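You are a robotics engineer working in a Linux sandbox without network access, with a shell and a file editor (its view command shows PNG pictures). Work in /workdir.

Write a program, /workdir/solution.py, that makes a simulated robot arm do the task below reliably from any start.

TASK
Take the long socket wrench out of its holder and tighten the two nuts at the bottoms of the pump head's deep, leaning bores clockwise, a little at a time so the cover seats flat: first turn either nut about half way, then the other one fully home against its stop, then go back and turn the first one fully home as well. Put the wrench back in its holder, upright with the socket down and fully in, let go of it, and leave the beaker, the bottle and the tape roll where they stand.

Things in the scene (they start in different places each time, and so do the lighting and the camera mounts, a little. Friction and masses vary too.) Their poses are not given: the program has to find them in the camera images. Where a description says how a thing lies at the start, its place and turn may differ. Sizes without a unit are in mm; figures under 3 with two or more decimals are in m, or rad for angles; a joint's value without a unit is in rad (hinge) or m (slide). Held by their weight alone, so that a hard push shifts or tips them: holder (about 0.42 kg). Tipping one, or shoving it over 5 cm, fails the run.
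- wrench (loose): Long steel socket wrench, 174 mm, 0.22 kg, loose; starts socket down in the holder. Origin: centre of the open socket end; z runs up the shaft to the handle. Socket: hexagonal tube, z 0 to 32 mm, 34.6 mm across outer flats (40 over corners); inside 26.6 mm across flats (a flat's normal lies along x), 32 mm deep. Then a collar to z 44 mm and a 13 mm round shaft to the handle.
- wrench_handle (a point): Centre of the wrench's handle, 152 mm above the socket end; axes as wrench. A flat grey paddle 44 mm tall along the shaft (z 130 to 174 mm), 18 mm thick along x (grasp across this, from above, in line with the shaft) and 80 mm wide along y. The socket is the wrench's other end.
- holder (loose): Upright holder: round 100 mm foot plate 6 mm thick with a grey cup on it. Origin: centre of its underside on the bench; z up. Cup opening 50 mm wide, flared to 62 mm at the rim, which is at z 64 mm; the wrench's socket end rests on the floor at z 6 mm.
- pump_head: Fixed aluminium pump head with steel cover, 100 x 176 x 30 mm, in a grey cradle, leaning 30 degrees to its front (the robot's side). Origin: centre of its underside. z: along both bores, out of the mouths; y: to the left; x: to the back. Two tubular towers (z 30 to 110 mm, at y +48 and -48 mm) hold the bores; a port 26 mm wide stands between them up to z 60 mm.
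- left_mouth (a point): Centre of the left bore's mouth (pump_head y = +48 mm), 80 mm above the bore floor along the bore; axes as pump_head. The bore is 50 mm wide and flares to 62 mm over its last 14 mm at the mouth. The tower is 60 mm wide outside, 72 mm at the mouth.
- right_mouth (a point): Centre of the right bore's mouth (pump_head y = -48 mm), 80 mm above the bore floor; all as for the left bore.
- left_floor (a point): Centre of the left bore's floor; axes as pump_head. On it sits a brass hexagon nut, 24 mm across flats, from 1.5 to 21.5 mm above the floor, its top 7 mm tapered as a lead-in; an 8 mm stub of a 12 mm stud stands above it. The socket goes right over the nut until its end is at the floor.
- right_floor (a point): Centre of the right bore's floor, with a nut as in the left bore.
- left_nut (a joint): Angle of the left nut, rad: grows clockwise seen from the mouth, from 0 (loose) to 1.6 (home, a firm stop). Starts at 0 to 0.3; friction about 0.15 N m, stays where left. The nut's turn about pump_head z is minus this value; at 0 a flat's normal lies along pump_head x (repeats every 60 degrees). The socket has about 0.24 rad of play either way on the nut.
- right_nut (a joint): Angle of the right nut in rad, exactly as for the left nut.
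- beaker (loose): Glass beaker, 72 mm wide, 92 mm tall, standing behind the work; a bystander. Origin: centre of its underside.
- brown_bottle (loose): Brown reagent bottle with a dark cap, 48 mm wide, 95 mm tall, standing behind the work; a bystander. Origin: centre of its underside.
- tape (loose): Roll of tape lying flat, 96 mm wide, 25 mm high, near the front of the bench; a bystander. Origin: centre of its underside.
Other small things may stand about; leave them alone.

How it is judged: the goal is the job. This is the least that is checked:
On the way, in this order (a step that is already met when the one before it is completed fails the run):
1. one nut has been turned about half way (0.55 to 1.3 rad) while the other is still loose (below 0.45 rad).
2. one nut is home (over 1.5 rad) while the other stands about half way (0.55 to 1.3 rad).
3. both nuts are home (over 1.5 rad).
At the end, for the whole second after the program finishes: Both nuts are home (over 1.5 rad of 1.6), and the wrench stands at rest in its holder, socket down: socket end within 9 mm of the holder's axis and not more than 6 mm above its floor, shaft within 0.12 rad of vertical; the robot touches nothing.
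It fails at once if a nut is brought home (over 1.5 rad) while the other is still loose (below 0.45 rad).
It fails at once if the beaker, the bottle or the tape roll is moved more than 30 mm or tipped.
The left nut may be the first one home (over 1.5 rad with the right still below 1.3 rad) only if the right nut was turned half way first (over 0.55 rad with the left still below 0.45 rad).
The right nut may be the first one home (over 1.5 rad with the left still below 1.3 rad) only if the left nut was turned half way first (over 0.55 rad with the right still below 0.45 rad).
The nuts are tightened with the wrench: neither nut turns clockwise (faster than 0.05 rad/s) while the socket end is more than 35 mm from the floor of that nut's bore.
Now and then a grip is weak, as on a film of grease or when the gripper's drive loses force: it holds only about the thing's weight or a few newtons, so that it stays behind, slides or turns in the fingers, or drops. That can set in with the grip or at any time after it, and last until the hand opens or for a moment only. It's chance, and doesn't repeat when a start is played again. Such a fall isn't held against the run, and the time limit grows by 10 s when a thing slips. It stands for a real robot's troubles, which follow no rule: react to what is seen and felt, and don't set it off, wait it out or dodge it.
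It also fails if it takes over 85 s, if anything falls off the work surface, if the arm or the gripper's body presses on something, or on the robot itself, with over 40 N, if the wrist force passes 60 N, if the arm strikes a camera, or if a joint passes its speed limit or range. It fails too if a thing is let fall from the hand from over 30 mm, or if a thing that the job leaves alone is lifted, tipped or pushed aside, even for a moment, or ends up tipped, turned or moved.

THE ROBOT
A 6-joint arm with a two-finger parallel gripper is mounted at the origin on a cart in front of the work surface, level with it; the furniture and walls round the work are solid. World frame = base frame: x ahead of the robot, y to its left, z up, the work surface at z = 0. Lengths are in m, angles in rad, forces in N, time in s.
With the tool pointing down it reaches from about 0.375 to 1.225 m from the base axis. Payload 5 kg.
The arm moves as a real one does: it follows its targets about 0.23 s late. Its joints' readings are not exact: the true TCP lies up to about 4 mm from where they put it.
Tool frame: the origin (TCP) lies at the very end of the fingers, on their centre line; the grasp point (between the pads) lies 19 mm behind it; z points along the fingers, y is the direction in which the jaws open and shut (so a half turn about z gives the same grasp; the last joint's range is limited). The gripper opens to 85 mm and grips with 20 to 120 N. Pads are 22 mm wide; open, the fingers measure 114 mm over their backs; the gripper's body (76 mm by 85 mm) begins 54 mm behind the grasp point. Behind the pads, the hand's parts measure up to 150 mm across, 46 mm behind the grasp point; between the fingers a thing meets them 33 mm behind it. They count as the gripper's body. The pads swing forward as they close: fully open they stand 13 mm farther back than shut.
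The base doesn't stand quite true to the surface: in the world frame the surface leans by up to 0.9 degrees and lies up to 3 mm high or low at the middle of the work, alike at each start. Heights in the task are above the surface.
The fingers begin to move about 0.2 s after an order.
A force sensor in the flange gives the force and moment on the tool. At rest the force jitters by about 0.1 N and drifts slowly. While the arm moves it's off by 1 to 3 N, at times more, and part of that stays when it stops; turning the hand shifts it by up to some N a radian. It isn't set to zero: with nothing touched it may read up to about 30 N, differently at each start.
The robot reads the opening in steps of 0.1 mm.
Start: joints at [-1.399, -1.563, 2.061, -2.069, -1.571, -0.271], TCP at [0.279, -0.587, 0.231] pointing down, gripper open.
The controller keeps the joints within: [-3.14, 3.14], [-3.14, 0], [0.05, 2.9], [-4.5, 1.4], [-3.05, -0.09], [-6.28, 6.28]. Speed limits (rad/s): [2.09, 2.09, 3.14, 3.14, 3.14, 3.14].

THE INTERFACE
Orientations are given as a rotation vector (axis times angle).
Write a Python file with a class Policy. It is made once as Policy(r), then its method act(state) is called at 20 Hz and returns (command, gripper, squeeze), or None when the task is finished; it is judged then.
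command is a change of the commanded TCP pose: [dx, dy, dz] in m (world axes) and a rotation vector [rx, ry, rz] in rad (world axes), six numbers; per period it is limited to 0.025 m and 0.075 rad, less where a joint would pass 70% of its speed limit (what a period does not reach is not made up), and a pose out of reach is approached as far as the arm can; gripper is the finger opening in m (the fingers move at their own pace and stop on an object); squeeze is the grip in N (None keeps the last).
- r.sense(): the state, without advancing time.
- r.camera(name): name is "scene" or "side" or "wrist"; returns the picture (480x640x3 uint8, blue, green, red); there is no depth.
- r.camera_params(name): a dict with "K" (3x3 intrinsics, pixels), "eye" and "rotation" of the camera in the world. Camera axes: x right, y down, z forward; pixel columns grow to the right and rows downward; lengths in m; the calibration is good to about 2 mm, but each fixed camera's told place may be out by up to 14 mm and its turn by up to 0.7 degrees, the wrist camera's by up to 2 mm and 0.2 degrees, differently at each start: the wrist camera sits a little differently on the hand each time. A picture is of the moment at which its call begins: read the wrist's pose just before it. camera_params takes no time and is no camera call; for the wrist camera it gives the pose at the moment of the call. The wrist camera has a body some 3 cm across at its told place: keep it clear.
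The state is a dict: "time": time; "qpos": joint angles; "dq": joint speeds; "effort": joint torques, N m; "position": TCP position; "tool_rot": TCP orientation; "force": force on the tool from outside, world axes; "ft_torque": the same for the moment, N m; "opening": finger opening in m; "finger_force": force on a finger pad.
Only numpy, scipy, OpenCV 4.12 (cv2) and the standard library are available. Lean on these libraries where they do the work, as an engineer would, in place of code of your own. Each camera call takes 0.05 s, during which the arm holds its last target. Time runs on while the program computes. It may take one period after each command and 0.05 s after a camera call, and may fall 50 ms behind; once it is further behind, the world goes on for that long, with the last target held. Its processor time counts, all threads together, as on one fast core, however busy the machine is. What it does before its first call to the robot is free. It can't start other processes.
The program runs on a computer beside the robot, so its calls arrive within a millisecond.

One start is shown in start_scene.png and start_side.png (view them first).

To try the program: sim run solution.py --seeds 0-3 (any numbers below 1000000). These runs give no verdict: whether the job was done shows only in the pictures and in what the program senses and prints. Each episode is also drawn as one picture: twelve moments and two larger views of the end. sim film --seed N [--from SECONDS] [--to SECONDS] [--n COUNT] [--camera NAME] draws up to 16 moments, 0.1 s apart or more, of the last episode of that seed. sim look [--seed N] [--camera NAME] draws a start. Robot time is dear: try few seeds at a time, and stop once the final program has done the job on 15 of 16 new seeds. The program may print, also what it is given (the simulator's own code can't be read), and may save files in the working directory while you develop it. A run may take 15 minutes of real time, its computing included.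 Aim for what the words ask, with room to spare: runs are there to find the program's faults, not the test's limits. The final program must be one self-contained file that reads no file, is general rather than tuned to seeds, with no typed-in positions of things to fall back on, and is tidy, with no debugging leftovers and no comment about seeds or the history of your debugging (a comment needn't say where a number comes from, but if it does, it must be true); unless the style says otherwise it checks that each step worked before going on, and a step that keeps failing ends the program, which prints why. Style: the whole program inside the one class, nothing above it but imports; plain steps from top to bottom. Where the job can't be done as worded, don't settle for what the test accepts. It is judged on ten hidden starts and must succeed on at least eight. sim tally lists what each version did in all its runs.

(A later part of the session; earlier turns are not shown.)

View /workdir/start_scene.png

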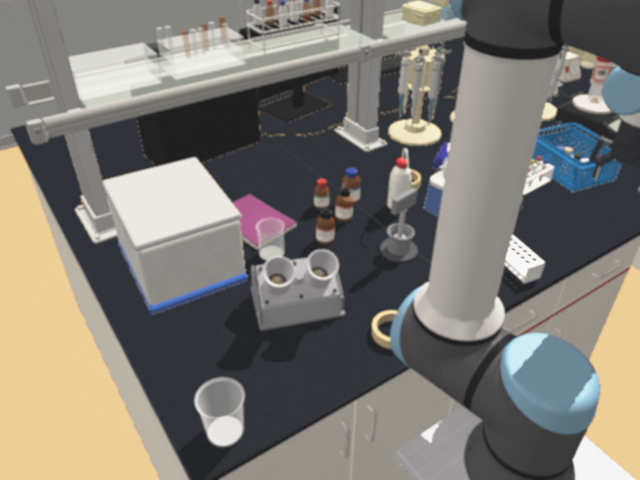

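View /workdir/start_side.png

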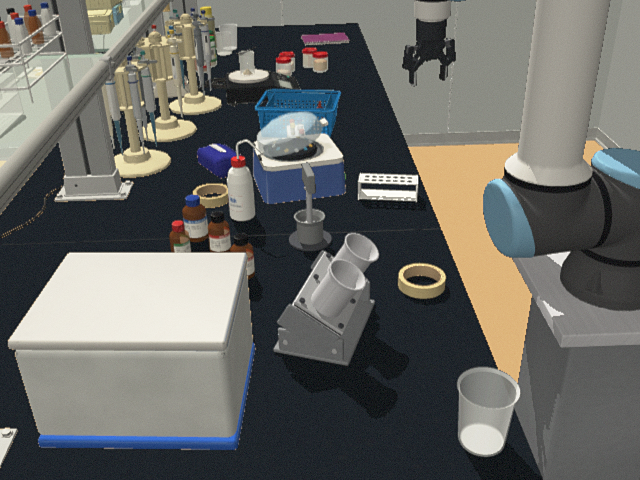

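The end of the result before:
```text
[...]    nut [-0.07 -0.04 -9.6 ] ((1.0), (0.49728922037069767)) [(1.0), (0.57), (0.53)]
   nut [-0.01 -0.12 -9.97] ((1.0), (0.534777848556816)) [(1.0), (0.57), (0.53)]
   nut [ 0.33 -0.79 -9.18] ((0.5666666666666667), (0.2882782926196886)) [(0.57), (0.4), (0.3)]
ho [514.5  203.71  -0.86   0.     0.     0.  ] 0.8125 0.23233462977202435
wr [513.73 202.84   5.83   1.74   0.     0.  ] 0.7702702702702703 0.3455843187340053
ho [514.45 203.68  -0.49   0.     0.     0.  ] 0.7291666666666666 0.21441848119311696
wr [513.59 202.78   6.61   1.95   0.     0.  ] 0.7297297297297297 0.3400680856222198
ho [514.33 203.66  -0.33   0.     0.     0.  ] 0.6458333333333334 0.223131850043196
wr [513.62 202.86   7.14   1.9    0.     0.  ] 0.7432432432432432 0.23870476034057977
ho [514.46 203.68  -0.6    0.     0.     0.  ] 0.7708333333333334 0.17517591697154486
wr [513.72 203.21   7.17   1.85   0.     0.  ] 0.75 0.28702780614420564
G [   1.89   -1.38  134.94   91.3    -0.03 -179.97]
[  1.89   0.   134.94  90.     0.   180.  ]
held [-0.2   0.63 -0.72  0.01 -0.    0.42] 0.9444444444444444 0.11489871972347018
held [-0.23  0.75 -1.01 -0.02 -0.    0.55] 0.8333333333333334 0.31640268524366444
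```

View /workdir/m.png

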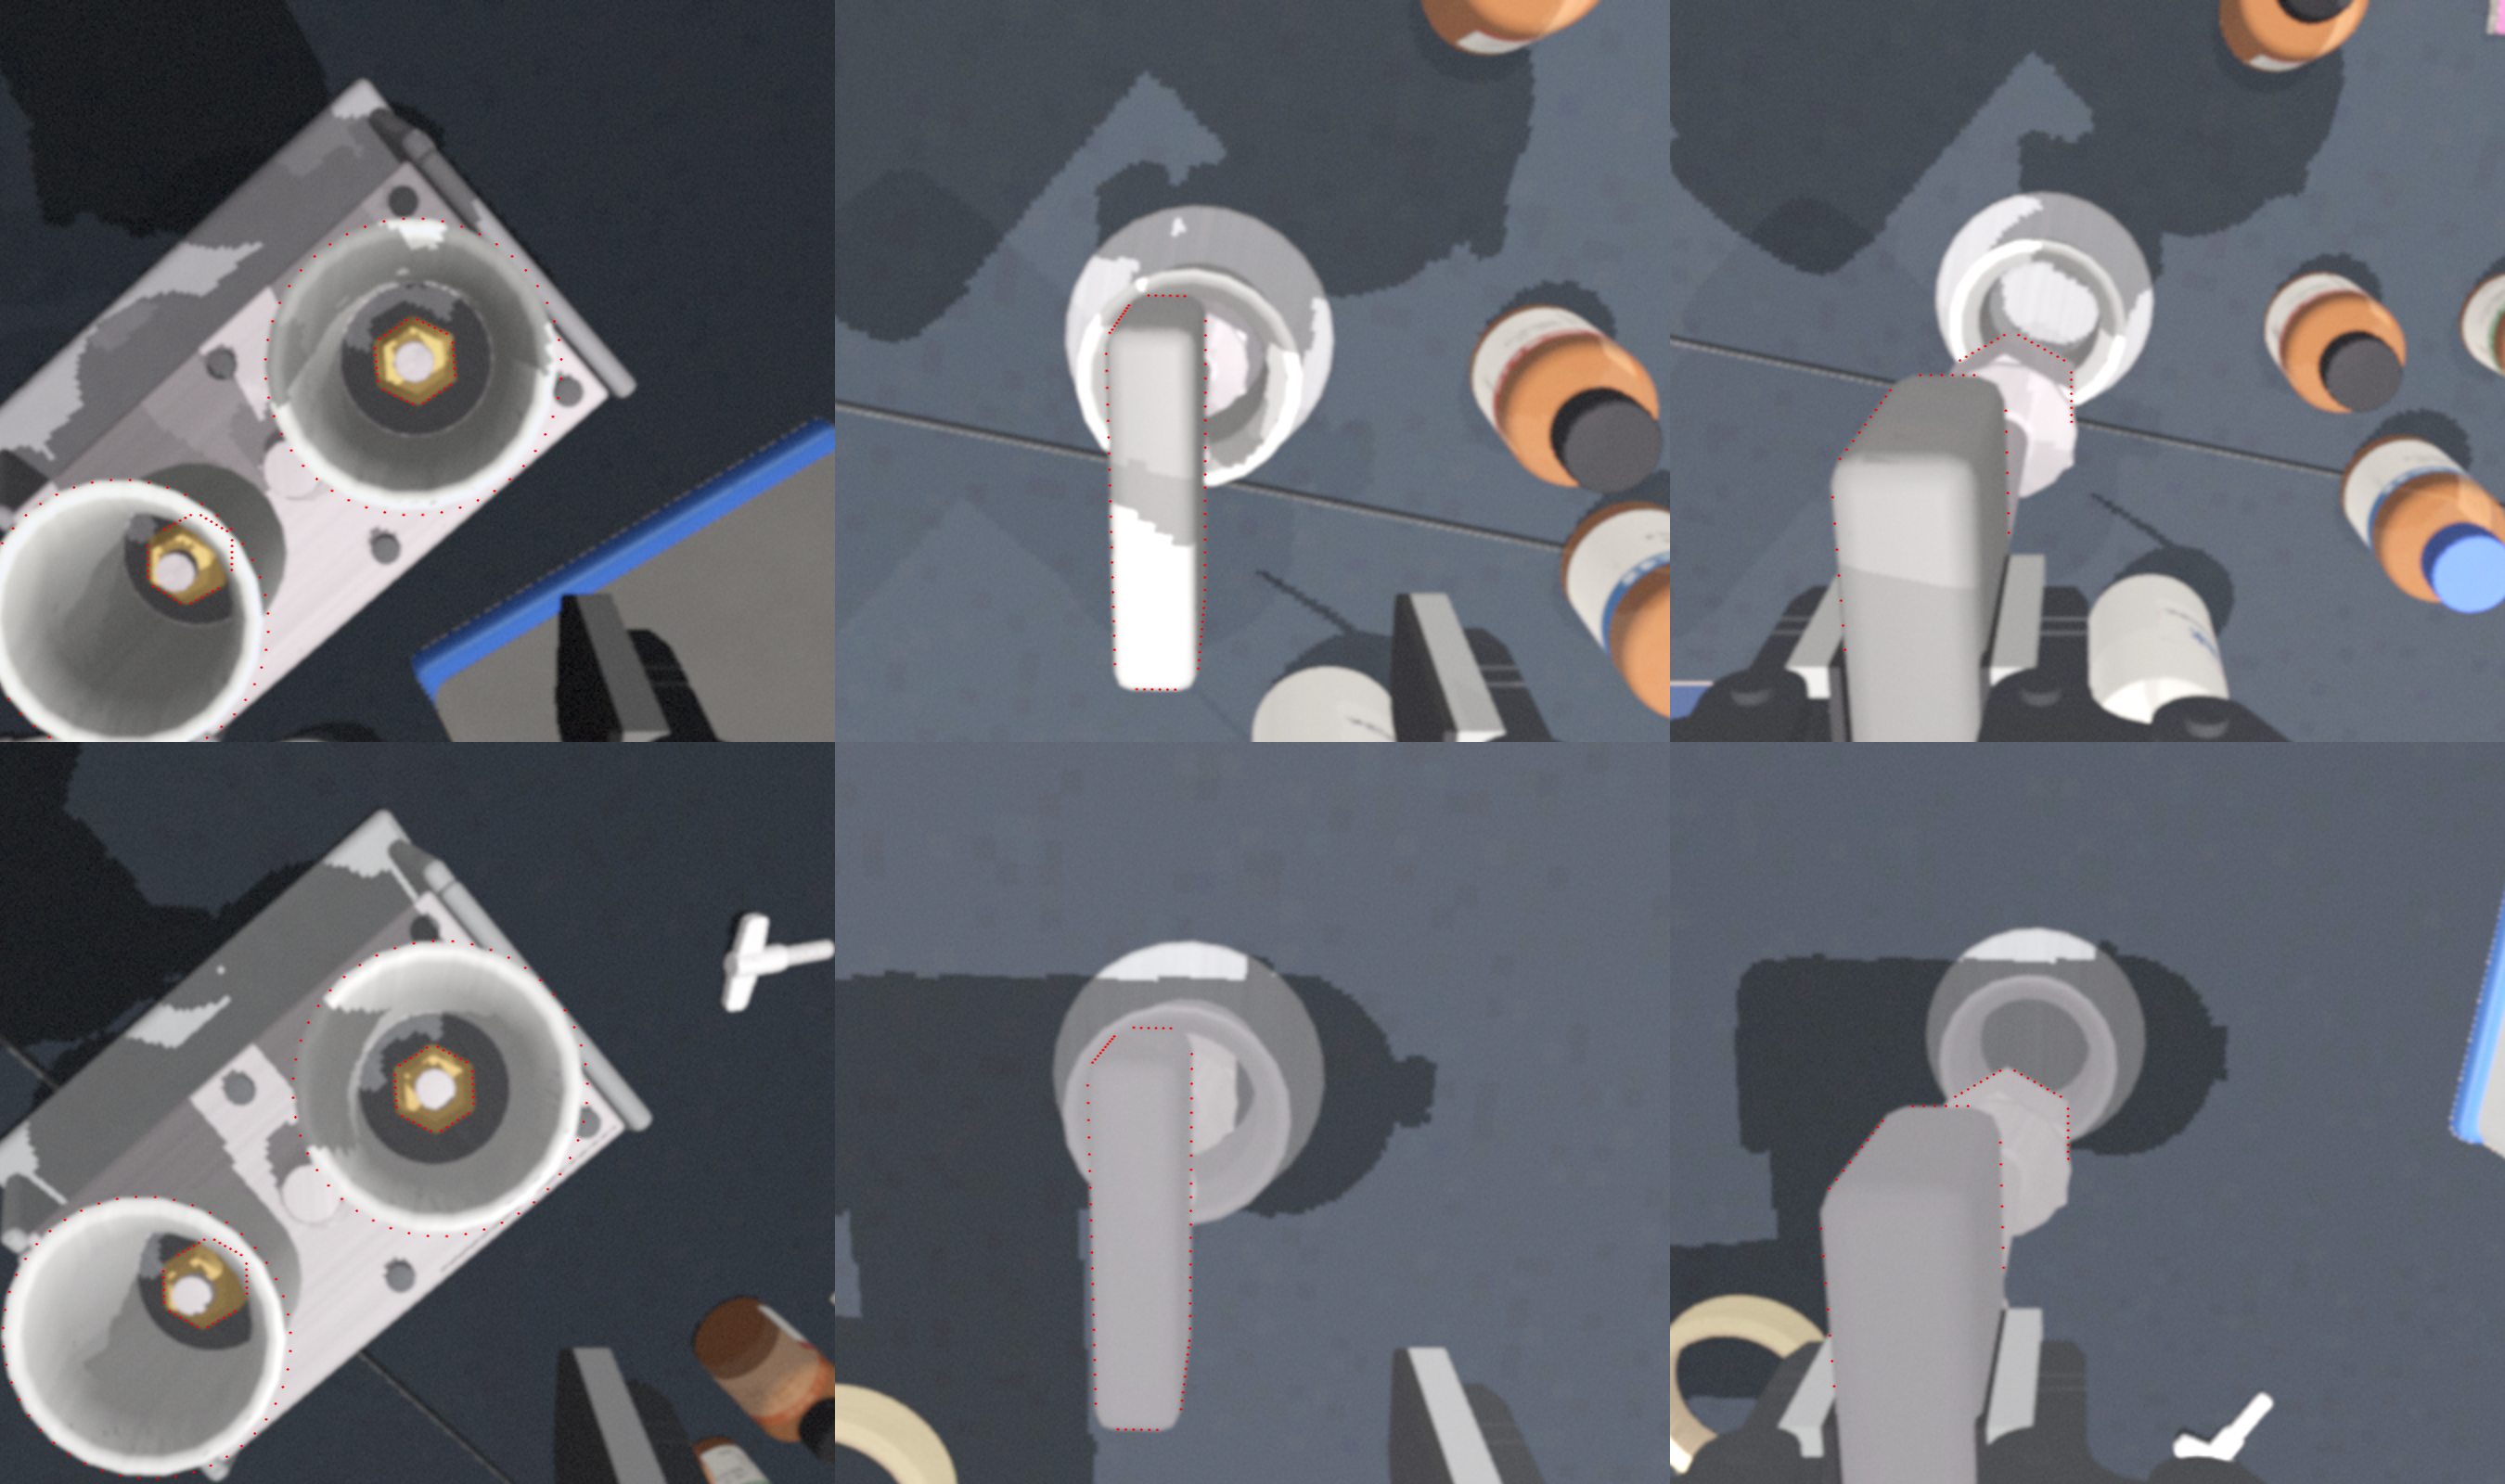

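```bash
cd /workdir; cat > solution.py <<'E'
import cv2
import numpy as np
from numpy.linalg import inv, norm
from scipy.optimize import least_squares
from scipy.spatial.transform import Rotation


class Policy:
    """Tightens the pump head's two nuts in stages with the socket wrench.

    Poses are 4x4 matrices. The pump frame has the pump head's axes and its origin
    midway between the mouths. Steps that move the arm are generators of commands.
    """

    class Failed(Exception):
        """The job cannot go on."""

    DT = 0.05
    BORES = {"left": 0.048, "right": -0.048}    # y in the pump frame
    BORE_DEPTH = 0.080
    MOUTH_HEIGHT = 0.156                        # of the mouths above the bench
    HALF, HOME, PLAY = 0.85, 1.6, 0.24          # nut angles; the socket's play on a nut
    HOLDER_FLOOR = 0.006
    CARRY_HEIGHT = 0.22                         # of the socket end, clear of the towers
    REACH = 0.131                               # from the TCP to the end of the held socket
    LEVER = 0.41                                # from the moment sensor to the socket end
    OPEN, SQUEEZE = 0.085, 100.0

    def __init__(self, r):
        self.r = r
        self.state = r.sense()
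        self.target = self.tool()               # the commanded TCP pose
        self.fingers = self.OPEN
        self.mount = np.eye(4)                  # correction to the wrist camera's told pose
        self.grip = None                        # the wrench's pose in the tool frame
        self.pump = self.holder = None
        self.nuts = {}
        self.steps = self.job()

    def act(self, state):
        self.state = state
        try:
            return next(self.steps, None)
        except self.Failed as why:
            print("Stopped:", why)
            return None

    # ------------------------------------------------------------------ the job

    def job(self):
        wrench = yield from self.survey()
        yield from self.measure_pump()
        yield from self.fetch(wrench)
        yield from self.inspect()
        for bore, goal in ("left", self.HALF), ("right", self.HOME), ("left", self.HOME):
            yield from self.tighten(bore, goal)
        yield from self.stow()
        print("Done")

    def survey(self):
        """Finds the pump, the holder and the wrench roughly, from high above the bench."""
        yield from self.move(self.down((0.40, -0.42, 0.45), -1.6), settle=False)
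        yield from self.move(self.down((0.50, -0.02, 0.60), np.pi))
        view = self.look()
        mouths = np.vstack([self.circle((0, y, 0), 0.0335, 24) for y in self.BORES.values()])
        places = self.grid(np.arange(0.38, 0.74, 0.005), np.arange(-0.36, 0.38, 0.005), self.MOUTH_HEIGHT)
        leans = [self.pose(euler=("ZY", (yaw, -np.pi / 6))) for yaw in np.arange(-0.7, 0.71, 0.14)]
        score, self.pump = self.search(view, lambda eye: mouths, places, leans)[0]
        self.note("pump", score)

        cup = np.vstack([self.circle((0, 0, 0.006), 0.05, 28), self.circle((0, 0, 0.064), 0.0325, 20)])
        places = self.grid(np.arange(0.40, 0.76, 0.003), np.arange(-0.36, 0.38, 0.003), 0)
        found = []
        for score, holder in self.search(view, lambda eye: cup, places, [np.eye(4)], count=4):
            near = np.arange(-0.010, 0.0101, 0.002)
            places = holder[:3, 3] + self.grid(near, near, self.HOLDER_FLOOR)
            yaws = [self.spin(yaw) for yaw in np.arange(0, np.pi, 0.06)]
            handle_score, wrench = self.search(view, self.handle_outline, places, yaws)[0]
            found.append((score * handle_score, holder, wrench))
        self.note("holder", [f[0] for f in found])
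        score, self.holder, wrench = max(found, key=lambda f: f[0])
        return wrench

    def measure_pump(self):
        """Looks down each bore; the different turns of the hand also calibrate the camera."""
        views = []
        for y, roll in zip(self.BORES.values(), (0.6, -0.7)):
            camera = self.pump @ self.pose((0, y, 0.25), ("ZX", (np.pi / 2 + roll, np.pi - 0.09)))
            yield from self.move(camera @ inv(self.camera()) @ self.tool())
            views.append(self.look())
        discs = np.vstack([self.circle((0, y, -0.068), 0.0127, 24) for y in self.BORES.values()])
        self.pump, _, _ = self.fit(views, lambda eye: [("brass", 1, discs)], self.pump,
                                   (0.01, 0.01, 0.01, 0, 0, 0.1), (20, 10, 5))
        self.nuts = {bore: self.nut_angle(views, bore, 0.15) for bore in self.BORES}
        self.pump, self.mount, share = self.fit(views, self.pump_edges, self.pump, (0.01,) * 5 + (0.1,), (6, 3, 2),
                                                mount_spread=(0.0015,) * 3 + (0.002,) * 3)
        self.note("pump fit", share, self.pump, self.mount, self.nuts)

    def fetch(self, wrench):
        """Takes the wrench out of the holder."""
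        if wrench[1, 1] > 0:
            wrench = wrench @ self.spin(np.pi)
        grip = self.pose((0, 0, self.REACH), ("ZX", (np.pi / 2, np.pi)))
        yield from self.move(self.along(wrench, 0.13) @ inv(grip))
        view = self.look()
        foot = self.circle((0, 0, 0.005), 0.05, 48)
        self.holder, _, share = self.fit([view], lambda eye: [("grey", 1, foot)], self.holder,
                                         (0.005, 0.005, 0.005, 0, 0, 0), (10, 5, 2, 2))
        near = np.arange(-0.008, 0.0081, 0.001)
        places = self.holder[:3, 3] + self.grid(near, near, self.HOLDER_FLOOR)
        yaws = [wrench @ self.spin(yaw) for yaw in np.arange(-0.12, 0.121, 0.02)]
        score, wrench = self.search(view, self.handle_outline, places, yaws)[0]
        wrench, _, share2 = self.fit([view], lambda eye: [("grey", 0, self.handle_outline(eye))], wrench,
                                     (0.003, 0.003, 0.001, 0, 0, 0.05), (3, 2))
        self.note("wrench", share, score, share2, self.holder, wrench)
        self.fingers = 0.05
        yield from self.move(wrench @ inv(grip), speed=0.2)
        self.fingers = 0.0
        yield from self.wait(0.7)
        self.grip = grip
        self.stand = wrench
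        yield from self.carry(self.along(wrench, self.CARRY_HEIGHT), settle=False)

    def inspect(self):
        """Measures both nuts and how the wrench lies in the fingers."""
        yield from self.carry(self.pump @ self.pose((0.074, 0.0215, 0.034)) @ self.spin(np.pi / 2))
        view = self.look()
        wrench, _, share = self.fit([view], self.held_edges, view["tool"] @ self.grip,
                                    (0.001, 0.004, 0.004, 0.04, 0.003, 0.005), (10, 5, 2, 2))
        self.grip = inv(view["tool"]) @ wrench
        self.nuts = {bore: self.nut_angle([view], bore, angle) for bore, angle in self.nuts.items()}
        self.note("inspect", share, self.grip, self.nuts)

    def tighten(self, bore, goal):
        floor = self.pump @ self.pose((0, self.BORES[bore], -self.BORE_DEPTH)) @ self.spin(2 * np.pi / 3)
        socket = floor @ self.spin(-self.nuts[bore])
        yield from self.carry(self.along(socket, self.BORE_DEPTH + 0.015))
        height = yield from self.lower(socket, 0.028)
        self.note("lowered", height)
        yield from self.turn(bore, goal)
        yield from self.carry(self.along(self.target @ self.grip, self.BORE_DEPTH + 0.02), speed=0.12, settle=False)
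        yield from self.inspect()

    def lower(self, seat, slow_from):
        """Lowers the socket along the seat's axis until it bears, giving way sideways."""
        yield from self.tare()
        axis = seat[:3, 2]
        pressed = 0
        for _ in range(160):
            wrench = self.target @ self.grip
            height = (inv(seat) @ wrench)[2, 3]
            push, side, _ = self.feel(axis)
            speed = np.interp(height, (0.002, 0.006, slow_from, slow_from + 0.02), (0.005, 0.016, 0.016, 0.08))
            speed *= np.clip(1 - (push - 3) / 4, -1, 1)
            wrench[:3, 3] += self.give(side, 1.0) - axis * speed * self.DT
            yield self.command(wrench @ inv(self.grip))
            pressed = pressed + 1 if push > 5 else 0
            if pressed >= (2 if height < 0.005 else 30) or height < -0.006:
                break
        height = (inv(seat) @ self.tool() @ self.grip)[2, 3]
        yield self.command(self.along(self.tool() @ self.grip, 0.0007) @ inv(self.grip))
        return height

    def turn(self, bore, goal):
        """Turns the seated socket clockwise to the goal or the stop, then frees it on the nut."""
        axis = self.pump[:3, 2]
        start = angle = self.nuts[bore]
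        end = goal + self.PLAY + (0.2 if goal == self.HOME else 0)
        angles, twists = [], []
        while angle < end:
            _, side, twist = self.feel(axis)
            angles.append(angle)
            twists.append(twist)
            if twist - np.interp(angle - 0.3, angles, twists) > 0.7:
                break
            speed = min(0.9, 0.2 + 3 * (angle - start), max(0.2, 3 * (goal + self.PLAY - 0.05 - angle)))
            wrench = self.target @ self.grip @ self.spin(-speed * self.DT)
            wrench[:3, 3] += self.give(side, 3.0)
            angle += speed * self.DT
            yield self.command(wrench @ inv(self.grip))
        self.note("turned", angle)
        self.nuts[bore] = min(angle - self.PLAY, self.HOME)
        if goal != self.HOME:
            yield from self.wait(0.3)
        yield from self.carry(self.target @ self.grip @ self.spin(angle - self.nuts[bore] - 0.06), settle=False)

    def stow(self):
        seat = self.stand.copy()
        seat[:3, 3] = self.holder[:3, 3] + (0, 0, self.HOLDER_FLOOR)
        yield from self.carry(self.along(seat, self.CARRY_HEIGHT), settle=False)
        yield from self.carry(self.along(seat, 0.075))
        height = yield from self.lower(seat, 0.008)
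        self.note("stowed", height)
        self.fingers, self.grip = 0.06, None
        yield from self.wait(0.7)
        yield from self.move(self.along(self.target, -0.13))
        self.look()

    def note(self, *what):
        pass

    # ------------------------------------------------------------------ moving and feeling

    def tool(self):
        return self.rigid(self.state["position"], self.state["tool_rot"])

    def command(self, goal):
        """The command that takes the commanded pose to the goal."""
        shift = goal[:3, 3] - self.target[:3, 3]
        turn = Rotation.from_matrix(goal[:3, :3] @ self.target[:3, :3].T).as_rotvec()
        self.target = self.rigid(goal[:3, 3], Rotation.from_matrix(goal[:3, :3]).as_rotvec())
        return np.r_[shift, turn], self.fingers, self.SQUEEZE

    def wait(self, seconds):
        for _ in range(round(seconds / self.DT)):
            yield self.command(self.target)

    def move(self, goal, speed=0.3, settle=True, point=np.eye(4)):
        """Moves a frame fixed to the tool (the TCP by default) straight to the goal."""
        for _ in range(3):
            start = self.target @ point
            shift = goal[:3, 3] - start[:3, 3]
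            turn = Rotation.from_matrix(goal[:3, :3] @ start[:3, :3].T).as_rotvec()
            seconds = max(norm(shift) / speed, norm(turn) / 0.95, 2 * norm(shift) ** 0.5, 0.3)
            for t in np.linspace(0, 1, int(seconds / self.DT) + 2)[1:]:
                part = t * t * (3 - 2 * t)
                now = self.rigid((0, 0, 0), turn * part) @ start
                now[:3, 3] = start[:3, 3] + shift * part
                yield self.command(now @ inv(point))
            if not settle:
                return
            yield from self.wait(0.3)
            for _ in range(20):
                if np.abs(self.state["dq"]).max() < 0.012:
                    break
                yield self.command(self.target)
            miss = inv(self.target) @ self.tool()
            if norm(miss[:3, 3]) < 0.0015 and Rotation.from_matrix(miss[:3, :3]).magnitude() < 0.005:
                return
            self.note("missed", miss)
            self.target = self.tool()           # the controller cut some commands short
        raise self.Failed("the arm does not reach its target")

    def carry(self, goal, speed=0.25, settle=True):
        """Moves the held wrench's socket end straight to the goal."""
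        yield from self.move(goal, speed, settle, self.grip)

    def load(self):
        return np.r_[self.state["force"], self.state["ft_torque"]]

    def tare(self):
        loads = []
        for _ in range(3):
            yield self.command(self.target)
            loads.append(self.load())
        self.zero = np.mean(loads, axis=0)

    def feel(self, axis):
        """Force along the axis, sideways force on the socket (from the moment), and twist."""
        force, moment = np.split(self.load() - self.zero, 2)
        return force @ axis, np.cross(axis, moment) / self.LEVER, moment @ axis

    def give(self, force, threshold):
        """One period's movement in giving way to the part of a force above the threshold."""
        size = max(norm(force), 1e-6)
        return force / size * np.clip(size - threshold, 0, 10) * 0.0007 * self.DT

    # ------------------------------------------------------------------ seeing

    def camera(self):
        told = self.r.camera_params("wrist")
        return self.rigid(told["eye"], told["rotation"]) @ self.mount

    def look(self):
        """A wrist picture, as grey level and as brassiness, with the poses it was taken from."""
        self.state = self.r.sense()
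        view = {"K": self.r.camera_params("wrist")["K"], "camera": self.camera(), "tool": self.tool()}
        view["picture"] = self.r.camera("wrist")
        blue, green, red = cv2.split(cv2.GaussianBlur(view["picture"].astype(np.float32), (0, 0), 0.7))
        view["grey"] = (blue + green + red) / 3
        view["brass"] = 300 * (red - blue) / (red + blue + 40)
        return view

    def search(self, view, outline, places, turns, count=1):
        """The (score, pose) pairs, over all places and turns, whose outline best lies along edges."""
        if "edges" not in view:
            gx, gy = (cv2.Sobel(np.log(view["grey"] + 30), -1, *d) / 8 for d in ((1, 0), (0, 1)))
            doubled = np.dstack([gy * gy - gx * gx, -2 * gx * gy]) / (np.hypot(gx, gy)[..., None] + 0.015) ** 2
            view["edges"] = cv2.GaussianBlur(doubled, (0, 0), 1.2)
        K, camera, middle = view["K"], view["camera"], places.mean(axis=0)
        scores = []
        for turn in turns:
            rotation = turn[:3, :3]
            curve = outline((camera[:3, 3] - middle) @ rotation)
            points, tangents = curve[:, :3] @ rotation.T, curve[:, 3:] @ rotation.T
            du, dv = (self.project(K, camera, middle + points + 1e-4 * tangents) - self.project(K, camera, middle + points)).T
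            angle = 2 * np.arctan2(dv, du)
            pixels = self.project(K, camera, places[:, None] + points).astype(np.float32)
            seen = cv2.remap(view["edges"], pixels, None, cv2.INTER_NEAREST)
            scores.append(seen.reshape(len(places), -1) @ np.c_[np.cos(angle), np.sin(angle)].ravel() / len(points))
        best, which = np.max(scores, axis=0), np.argmax(scores, axis=0)
        found = []
        for _ in range(count):
            i = best.argmax()
            pose = turns[which[i]].copy()
            pose[:3, 3] = places[i]
            found.append((best[i], pose))
            best[norm(places - places[i], axis=1) < 0.04] = -1
        return found

    def fit(self, views, model, guess, spread, widths, mount_spread=(0,) * 6):
        """Fits a model's edges to the pictures, looking for them within narrowing widths (pixels).

        The spreads say how far the pose and the camera mount may be off (shift, then turn).
        Returns the pose, the mount correction and the share of the edge points that fit.
        """
        spreads = np.r_[spread, mount_spread]
        free = spreads > 0

        def poses(x):
            change = np.zeros(12)
            change[free] = x * spreads[free]
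            return guess @ self.rigid(change[:3], change[3:6]), self.rigid(change[6:9], change[9:])

        def errors(x):
            pose, mount = poses(x)
            return np.concatenate([((self.project(view["K"], view["camera"] @ mount, self.apply(pose, points)) - pixels)
                                    * normals).sum(axis=1) for view, points, pixels, normals in matches])

        def costs(x):
            e = errors(x) / max(width / 4, 0.6)
            return np.r_[np.sign(e) * np.sqrt(np.log1p(e * e)), 2 * x]

        x = np.zeros(free.sum())
        for width in widths:
            pose, mount = poses(x)
            matches, total = [], 0
            for view in views:
                camera = view["camera"] @ mount
                for channel, sign, curve in model((inv(pose) @ camera)[:3, 3]):
                    matches.append((view, *self.find_edges(view[channel], view["K"], inv(pose) @ camera, curve, sign, width)))
                    total += len(curve)
            x = least_squares(costs, x, method="lm", ftol=1e-3).x
        return *poses(x), np.sum(np.abs(errors(x)) < 1) / total

    def find_edges(self, image, K, camera, curve, sign, width):
        """The edge across each point of a curve; sign 1 asks for a brighter inside, 0 for either."""
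        pixels = self.project(K, camera, curve[:, :3])
        du, dv = (self.project(K, camera, curve[:, :3] + 1e-4 * curve[:, 3:]) - pixels).T
        normals = np.c_[dv, -du] / np.hypot(du, dv)[:, None]
        steps = np.arange(-width - 1, width + 1.1, 0.5)
        across = (pixels[:, None] + steps[:, None] * normals[:, None]).astype(np.float32)
        slope = np.gradient(cv2.remap(image, across, None, cv2.INTER_LINEAR, borderMode=cv2.BORDER_REPLICATE), 0.5, axis=1)
        slope = np.maximum(slope, 0) if sign else np.abs(slope)
        before, at, after = slope[:, :-2], slope[:, 1:-1], slope[:, 2:]
        merit = ((at >= before) & (at > after) & (at > 2.5)) * np.sqrt(at) * np.exp(-0.5 * (steps[1:-1] / width) ** 2)
        rows = np.flatnonzero(merit.any(axis=1) & (pixels > 3).all(axis=1) & (pixels < (636, 476)).all(axis=1))
        peak = rows, merit.argmax(axis=1)[rows]
        offset = steps[peak[1] + 1] + 0.25 * (before - after)[peak] / (before - 2 * at + after)[peak]
        return curve[rows, :3], pixels[rows] + offset[:, None] * normals[rows], normals[rows]

    def nut_angle(self, views, bore, expected):
        """A nut's angle: of those that look alike, the one nearest to what is expected."""
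        floor = self.pump @ self.pose((0, self.BORES[bore], -self.BORE_DEPTH))
        fits = [self.fit(views, lambda eye: [("brass", 1, self.hexagon(eye, 0.024, 0.0015, 0.0145))],
                         floor @ self.spin(-expected - off), (0.002, 0.002, 0, 0, 0, 0.3), (4, 2, 2))
                for off in (0, -0.35, 0.35)]
        nut, _, share = max(fits, key=lambda f: f[2])
        nut = inv(floor) @ nut
        self.note("nut", bore, share, nut)
        return expected + (-np.arctan2(nut[1, 0], nut[0, 0]) - expected + np.pi / 6) % (np.pi / 3) - np.pi / 6

    # ------------------------------------------------------------------ shapes: rows of (point, tangent)

    def pump_edges(self, eye):
        edges = []
        for bore, y in self.BORES.items():
            nut = self.pose((0, y, -self.BORE_DEPTH)) @ self.spin(-self.nuts[bore])
            sides = self.hexagon(self.apply(inv(nut), eye), 0.024, 0.0015, 0.0145)
            edges.append(("brass", 1, np.c_[self.apply(nut, sides[:, :3]), sides[:, 3:] @ nut[:3, :3].T]))
            edges.append(("grey", 0, self.circle((0, y, -0.001), 0.0356, 48)))
        return edges

    def held_edges(self, eye):
        """What the wrist camera sees of the held wrench: the handle's near end and the socket's end."""
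        handle, socket = self.handle_outline(eye), self.hexagon(eye, 0.0346, 0, 0.032, 8)
        return [("grey", 0, np.vstack([handle[handle[:, 1] > 0.012], socket[socket[:, 2] < 0.001]]))]

    def handle_outline(self, eye):
        """The outline of the handle, a box with rounded edges, as seen from the eye."""
        radius = 0.004
        half = np.array([0.009, 0.040, 0.022]) - radius
        edges = []
        for axis, tangent in enumerate(np.eye(3)):
            for signs in (0, 1, 1), (0, 1, -1), (0, -1, 1), (0, -1, -1):
                corner = np.roll(signs, axis)
                middle = corner * half + (0, 0, 0.152)
                out = np.cross(tangent, middle - eye)
                out *= np.copysign(radius / norm(out), out @ corner)
                if (out * corner >= 0).all():
                    edges.append(self.line(middle + out, tangent, half[axis], max(6, int(600 * half[axis]))))
        return np.vstack(edges)

    def hexagon(self, eye, flats, bottom, top, count=6):
        """The outline of a hexagonal prism, as seen from an eye above it."""
        edges = []
        for angle in np.arange(6) * np.pi / 3:
            out, tangent, up = self.spin(angle)[:3, :3].T
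            height = bottom if eye @ out > flats / 2 else top
            edges.append(self.line(out * flats / 2 + up * height, tangent, flats / 4, count))
        return np.vstack(edges)

    @staticmethod
    def line(middle, tangent, half, count):
        steps = (2 * np.arange(count) + 1 - count) / count * half
        return np.c_[middle + np.outer(steps, tangent), np.tile(tangent, (count, 1))]

    @staticmethod
    def circle(centre, radius, count):
        angle = np.arange(count) * 2 * np.pi / count
        cos, sin, zero = np.cos(angle), np.sin(angle), np.zeros(count)
        return np.c_[centre + radius * np.c_[cos, sin, zero], -sin, cos, zero]

    # ------------------------------------------------------------------ geometry

    @staticmethod
    def rigid(position, rotvec):
        pose = np.eye(4)
        pose[:3, :3], pose[:3, 3] = cv2.Rodrigues(np.array(rotvec, float))[0], position
        return pose

    def pose(self, position=(0, 0, 0), euler=("Z", 0)):
        return self.rigid(position, Rotation.from_euler(*euler).as_rotvec())

    def spin(self, angle):
        return self.rigid((0, 0, 0), (0, 0, angle))

    def along(self, pose, distance):
        return pose @ self.rigid((0, 0, distance), (0, 0, 0))

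    def down(self, position, yaw):
        return self.pose(position, ("ZX", (yaw, np.pi)))

    @staticmethod
    def grid(xs, ys, zs):
        return np.stack(np.meshgrid(xs, ys, zs), axis=-1).reshape(-1, 3)

    @staticmethod
    def apply(pose, points):
        return points @ pose[:3, :3].T + pose[:3, 3]

    @staticmethod
    def project(K, camera, points):
        local = (points - camera[:3, 3]) @ camera[:3, :3]
        return local[..., :2] / local[..., 2:] * K.diagonal()[:2] + K[:2, 2]
E
cat > devtail.py <<'E'

import pickle, os
np.set_printoptions(precision=3,suppress=True,linewidth=200)
Base=Policy
class Policy(Base):
    def __init__(s,r):
        s.log=[]; s.views=[]; s.notes=[]; s.tag='%.0f'%(abs(r.camera_params('scene')['eye'][0])*1e6); print('tag',s.tag)
        super().__init__(r)
    def note(s,*w):
        f=lambda a:(np.r_[a[:3,3]*1000,Rotation.from_matrix(a[:3,:3]).as_euler('ZYX',degrees=True)].round(1) if isinstance(a,np.ndarray) and a.shape==(4,4) else {k:round(float(v),3) for k,v in a.items()} if isinstance(a,dict) else np.round(a,4) if not isinstance(a,str) and a is not None else a)
        print('%.1f'%s.state['time'],*map(f,w))
    def look(s,*a):
        v=super().look(*a); s.views.append(dict({k:v[k] for k in('K','camera','tool','picture')},t=s.state['time'],grip=s.grip,pump=s.pump,holder=s.holder)); return v
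    def act(s,st):
        try: out=super().act(st)
        except Exception:
            import traceback; print(traceback.format_exc()); out=None
        g=s.steps; names=[]
        while g is not None and hasattr(g,'gi_code'): names.append(g.gi_code.co_name); g=g.gi_yieldfrom
        s.log.append((st,s.target.copy(),s.grip,getattr(s,'zero',None),'/'.join(names[1:])))
        if out is None or (st['time']>83 and len(s.log)%20==0): pickle.dump(dict(log=s.log,views=s.views,pump=s.pump,holder=s.holder),open('d/r_%s.pkl'%s.tag,'wb'))
        return out
E
cat solution.py devtail.py > dev.py; sim run dev.py --seeds 3,5
```

```text
seed 3: ran (58.18 s, 0.58 s of it while the program computed)
  peaks (forces smoothed over 0.04 s; joint_speed as a share of its limit): {'wrist_N': 21.76, 'joint_speed': 0.64}
  printed:
    tag 256859
    3.4 pump 0.6024
    3.4 holder [0.292 0.066 0.037 0.036]
    7.7 nut left 0.8333 [ 0.1 -0.2  0.  -8.4  0.   0. ]
    7.7 nut right 0.6528 [ -0.    0.1   0.  -10.3   0.    0. ]
    7.7 pump fit 0.7024 [ 473.9 -200.1  155.2    0.4  -30.5    0.3] [ 0.1  0.3 -0.1 -0.  -0.  -0. ] {'left': 0.146, 'right': 0.179}
    10.6 wrench 0.7917 0.4335 0.7703 [515.4 204.4   0.2   0.    0.    0. ] [ 514.4  203.2    6.3 -178.1    0.     0. ]
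    15.8 nut left 1.0 [ 0.2 -0.5  0.  -7.7  0.   0. ]
    15.8 nut right 0.9167 [ 0.1 -0.9  0.  -9.9  0.   0. ]
    15.8 inspect 0.9815 [ -0.8  -0.4 131.6  90.   -0.1 179.7] {'left': 0.134, 'right': 0.173}
    21.1 lowered -0.0018
    23.1 turned 1.0905
    25.7 nut left 0.9722 [  0.1  -0.5   0.  -45.5   0.    0. ]
    25.7 nut right 0.8611 [  0.1  -0.9   0.  -10.2   0.    0. ]
    25.7 inspect 0.9815 [ -0.7  -0.4 131.2  90.   -0.1 179.7] {'left': 0.793, 'right': 0.178}
    31.0 lowered -0.0014
    34.8 turned 2.0432
    37.8 nut left 0.9167 [  0.1  -0.4   0.  -45.1   0.    0. ]
    37.8 nut right 0.9167 [  0.2  -0.9   0.  -91.8   0.    0. ]
    37.8 inspect 0.963 [ -0.8  -0.4 131.5  90.   -0.1 179.7] {'left': 0.787, 'right': 1.602}
    43.0 lowered -0.0017
    46.2 turned 2.0487
    49.2 nut left 0.9722 [  0.2  -0.4   0.  -91.8   0.    0. ]
    49.2 nut right 0.9167 [  0.1  -0.9   0.  -92.2   0.    0. ]
    49.2 inspect 0.963 [ -0.7  -0.4 131.4  90.   -0.1 179.7] {'left': 1.602, 'right': 1.61}
    54.9 stowed -0.0001
    Done
seed 5: ran (58.89 s, 0.64 s of it while the program computed)
  peaks (forces smoothed over 0.04 s; joint_speed as a share of its limit): {'wrist_N': 29.78, 'joint_speed': 0.64}
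  printed:
    tag 251011
    3.4 pump 0.5686
    3.4 holder [0.079 0.238 0.079 0.073]
    7.9 nut left 0.6944 [-0.3 -1.3 -0.  -5.9  0.   0. ]
    7.9 nut right 0.7778 [  0.1   1.1  -0.  -13.6   0.    0. ]
    7.9 pump fit 0.7054 [490.4 190.2 157.1   9.6 -30.5   0.2] [-0.3  1.9  0.  -0.  -0.  -0.1] {'left': 0.103, 'right': 0.238}
    10.9 wrench 0.7708 0.5842 0.8243 [ 679.2 -202.4   -2.6    0.     0.     0. ] [ 678.4 -203.4    3.  -168.5    0.     0. ]
    16.3 nut left 0.9167 [ 0.2 -0.1  0.  -6.3  0.   0. ]
    16.3 nut right 0.9167 [  0.1  -0.5  -0.  -12.1   0.    0. ]
    16.3 inspect 0.8148 [ -0.6  -0.6 131.3  90.   -0.1 179.7] {'left': 0.111, 'right': 0.211}
    21.5 lowered -0.0019
    23.6 turned 1.0949
    26.2 nut left 0.9167 [  0.2  -0.2   0.  -46.1   0.    0. ]
    26.2 nut right 0.9167 [  0.2  -0.5   0.  -12.3   0.    0. ]
    26.2 inspect 0.8704 [ -0.7  -0.7 131.4  90.   -0.2 179.8] {'left': 0.804, 'right': 0.215}
    31.7 lowered -0.0025
    35.5 turned 2.0416
    38.5 nut left 0.9444 [  0.2  -0.1   0.  -45.3   0.    0. ]
    38.5 nut right 0.8889 [  0.1  -0.6   0.  -92.6   0.    0. ]
    38.5 inspect 0.7963 [ -0.7  -0.7 131.3  90.   -0.2 179.8] {'left': 0.79, 'right': 1.617}
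    43.8 lowered -0.0019
    47.0 turned 2.0495
    50.0 nut left 0.9722 [  0.2  -0.2   0.  -91.8   0.    0. ]
    50.0 nut right 0.8889 [  0.1  -0.6   0.  -92.5  -0.    0. ]
    50.0 inspect 0.8148 [ -0.5  -0.7 130.6  90.   -0.2 179.8] {'left': 1.603, 'right': 1.614}
    55.6 stowed 0.0002
    Done
seed 3 drawn, picture: /workdir/pics/film_11_3.png
seed 5 drawn, picture: /workdir/pics/film_11_5.png
2 run
```

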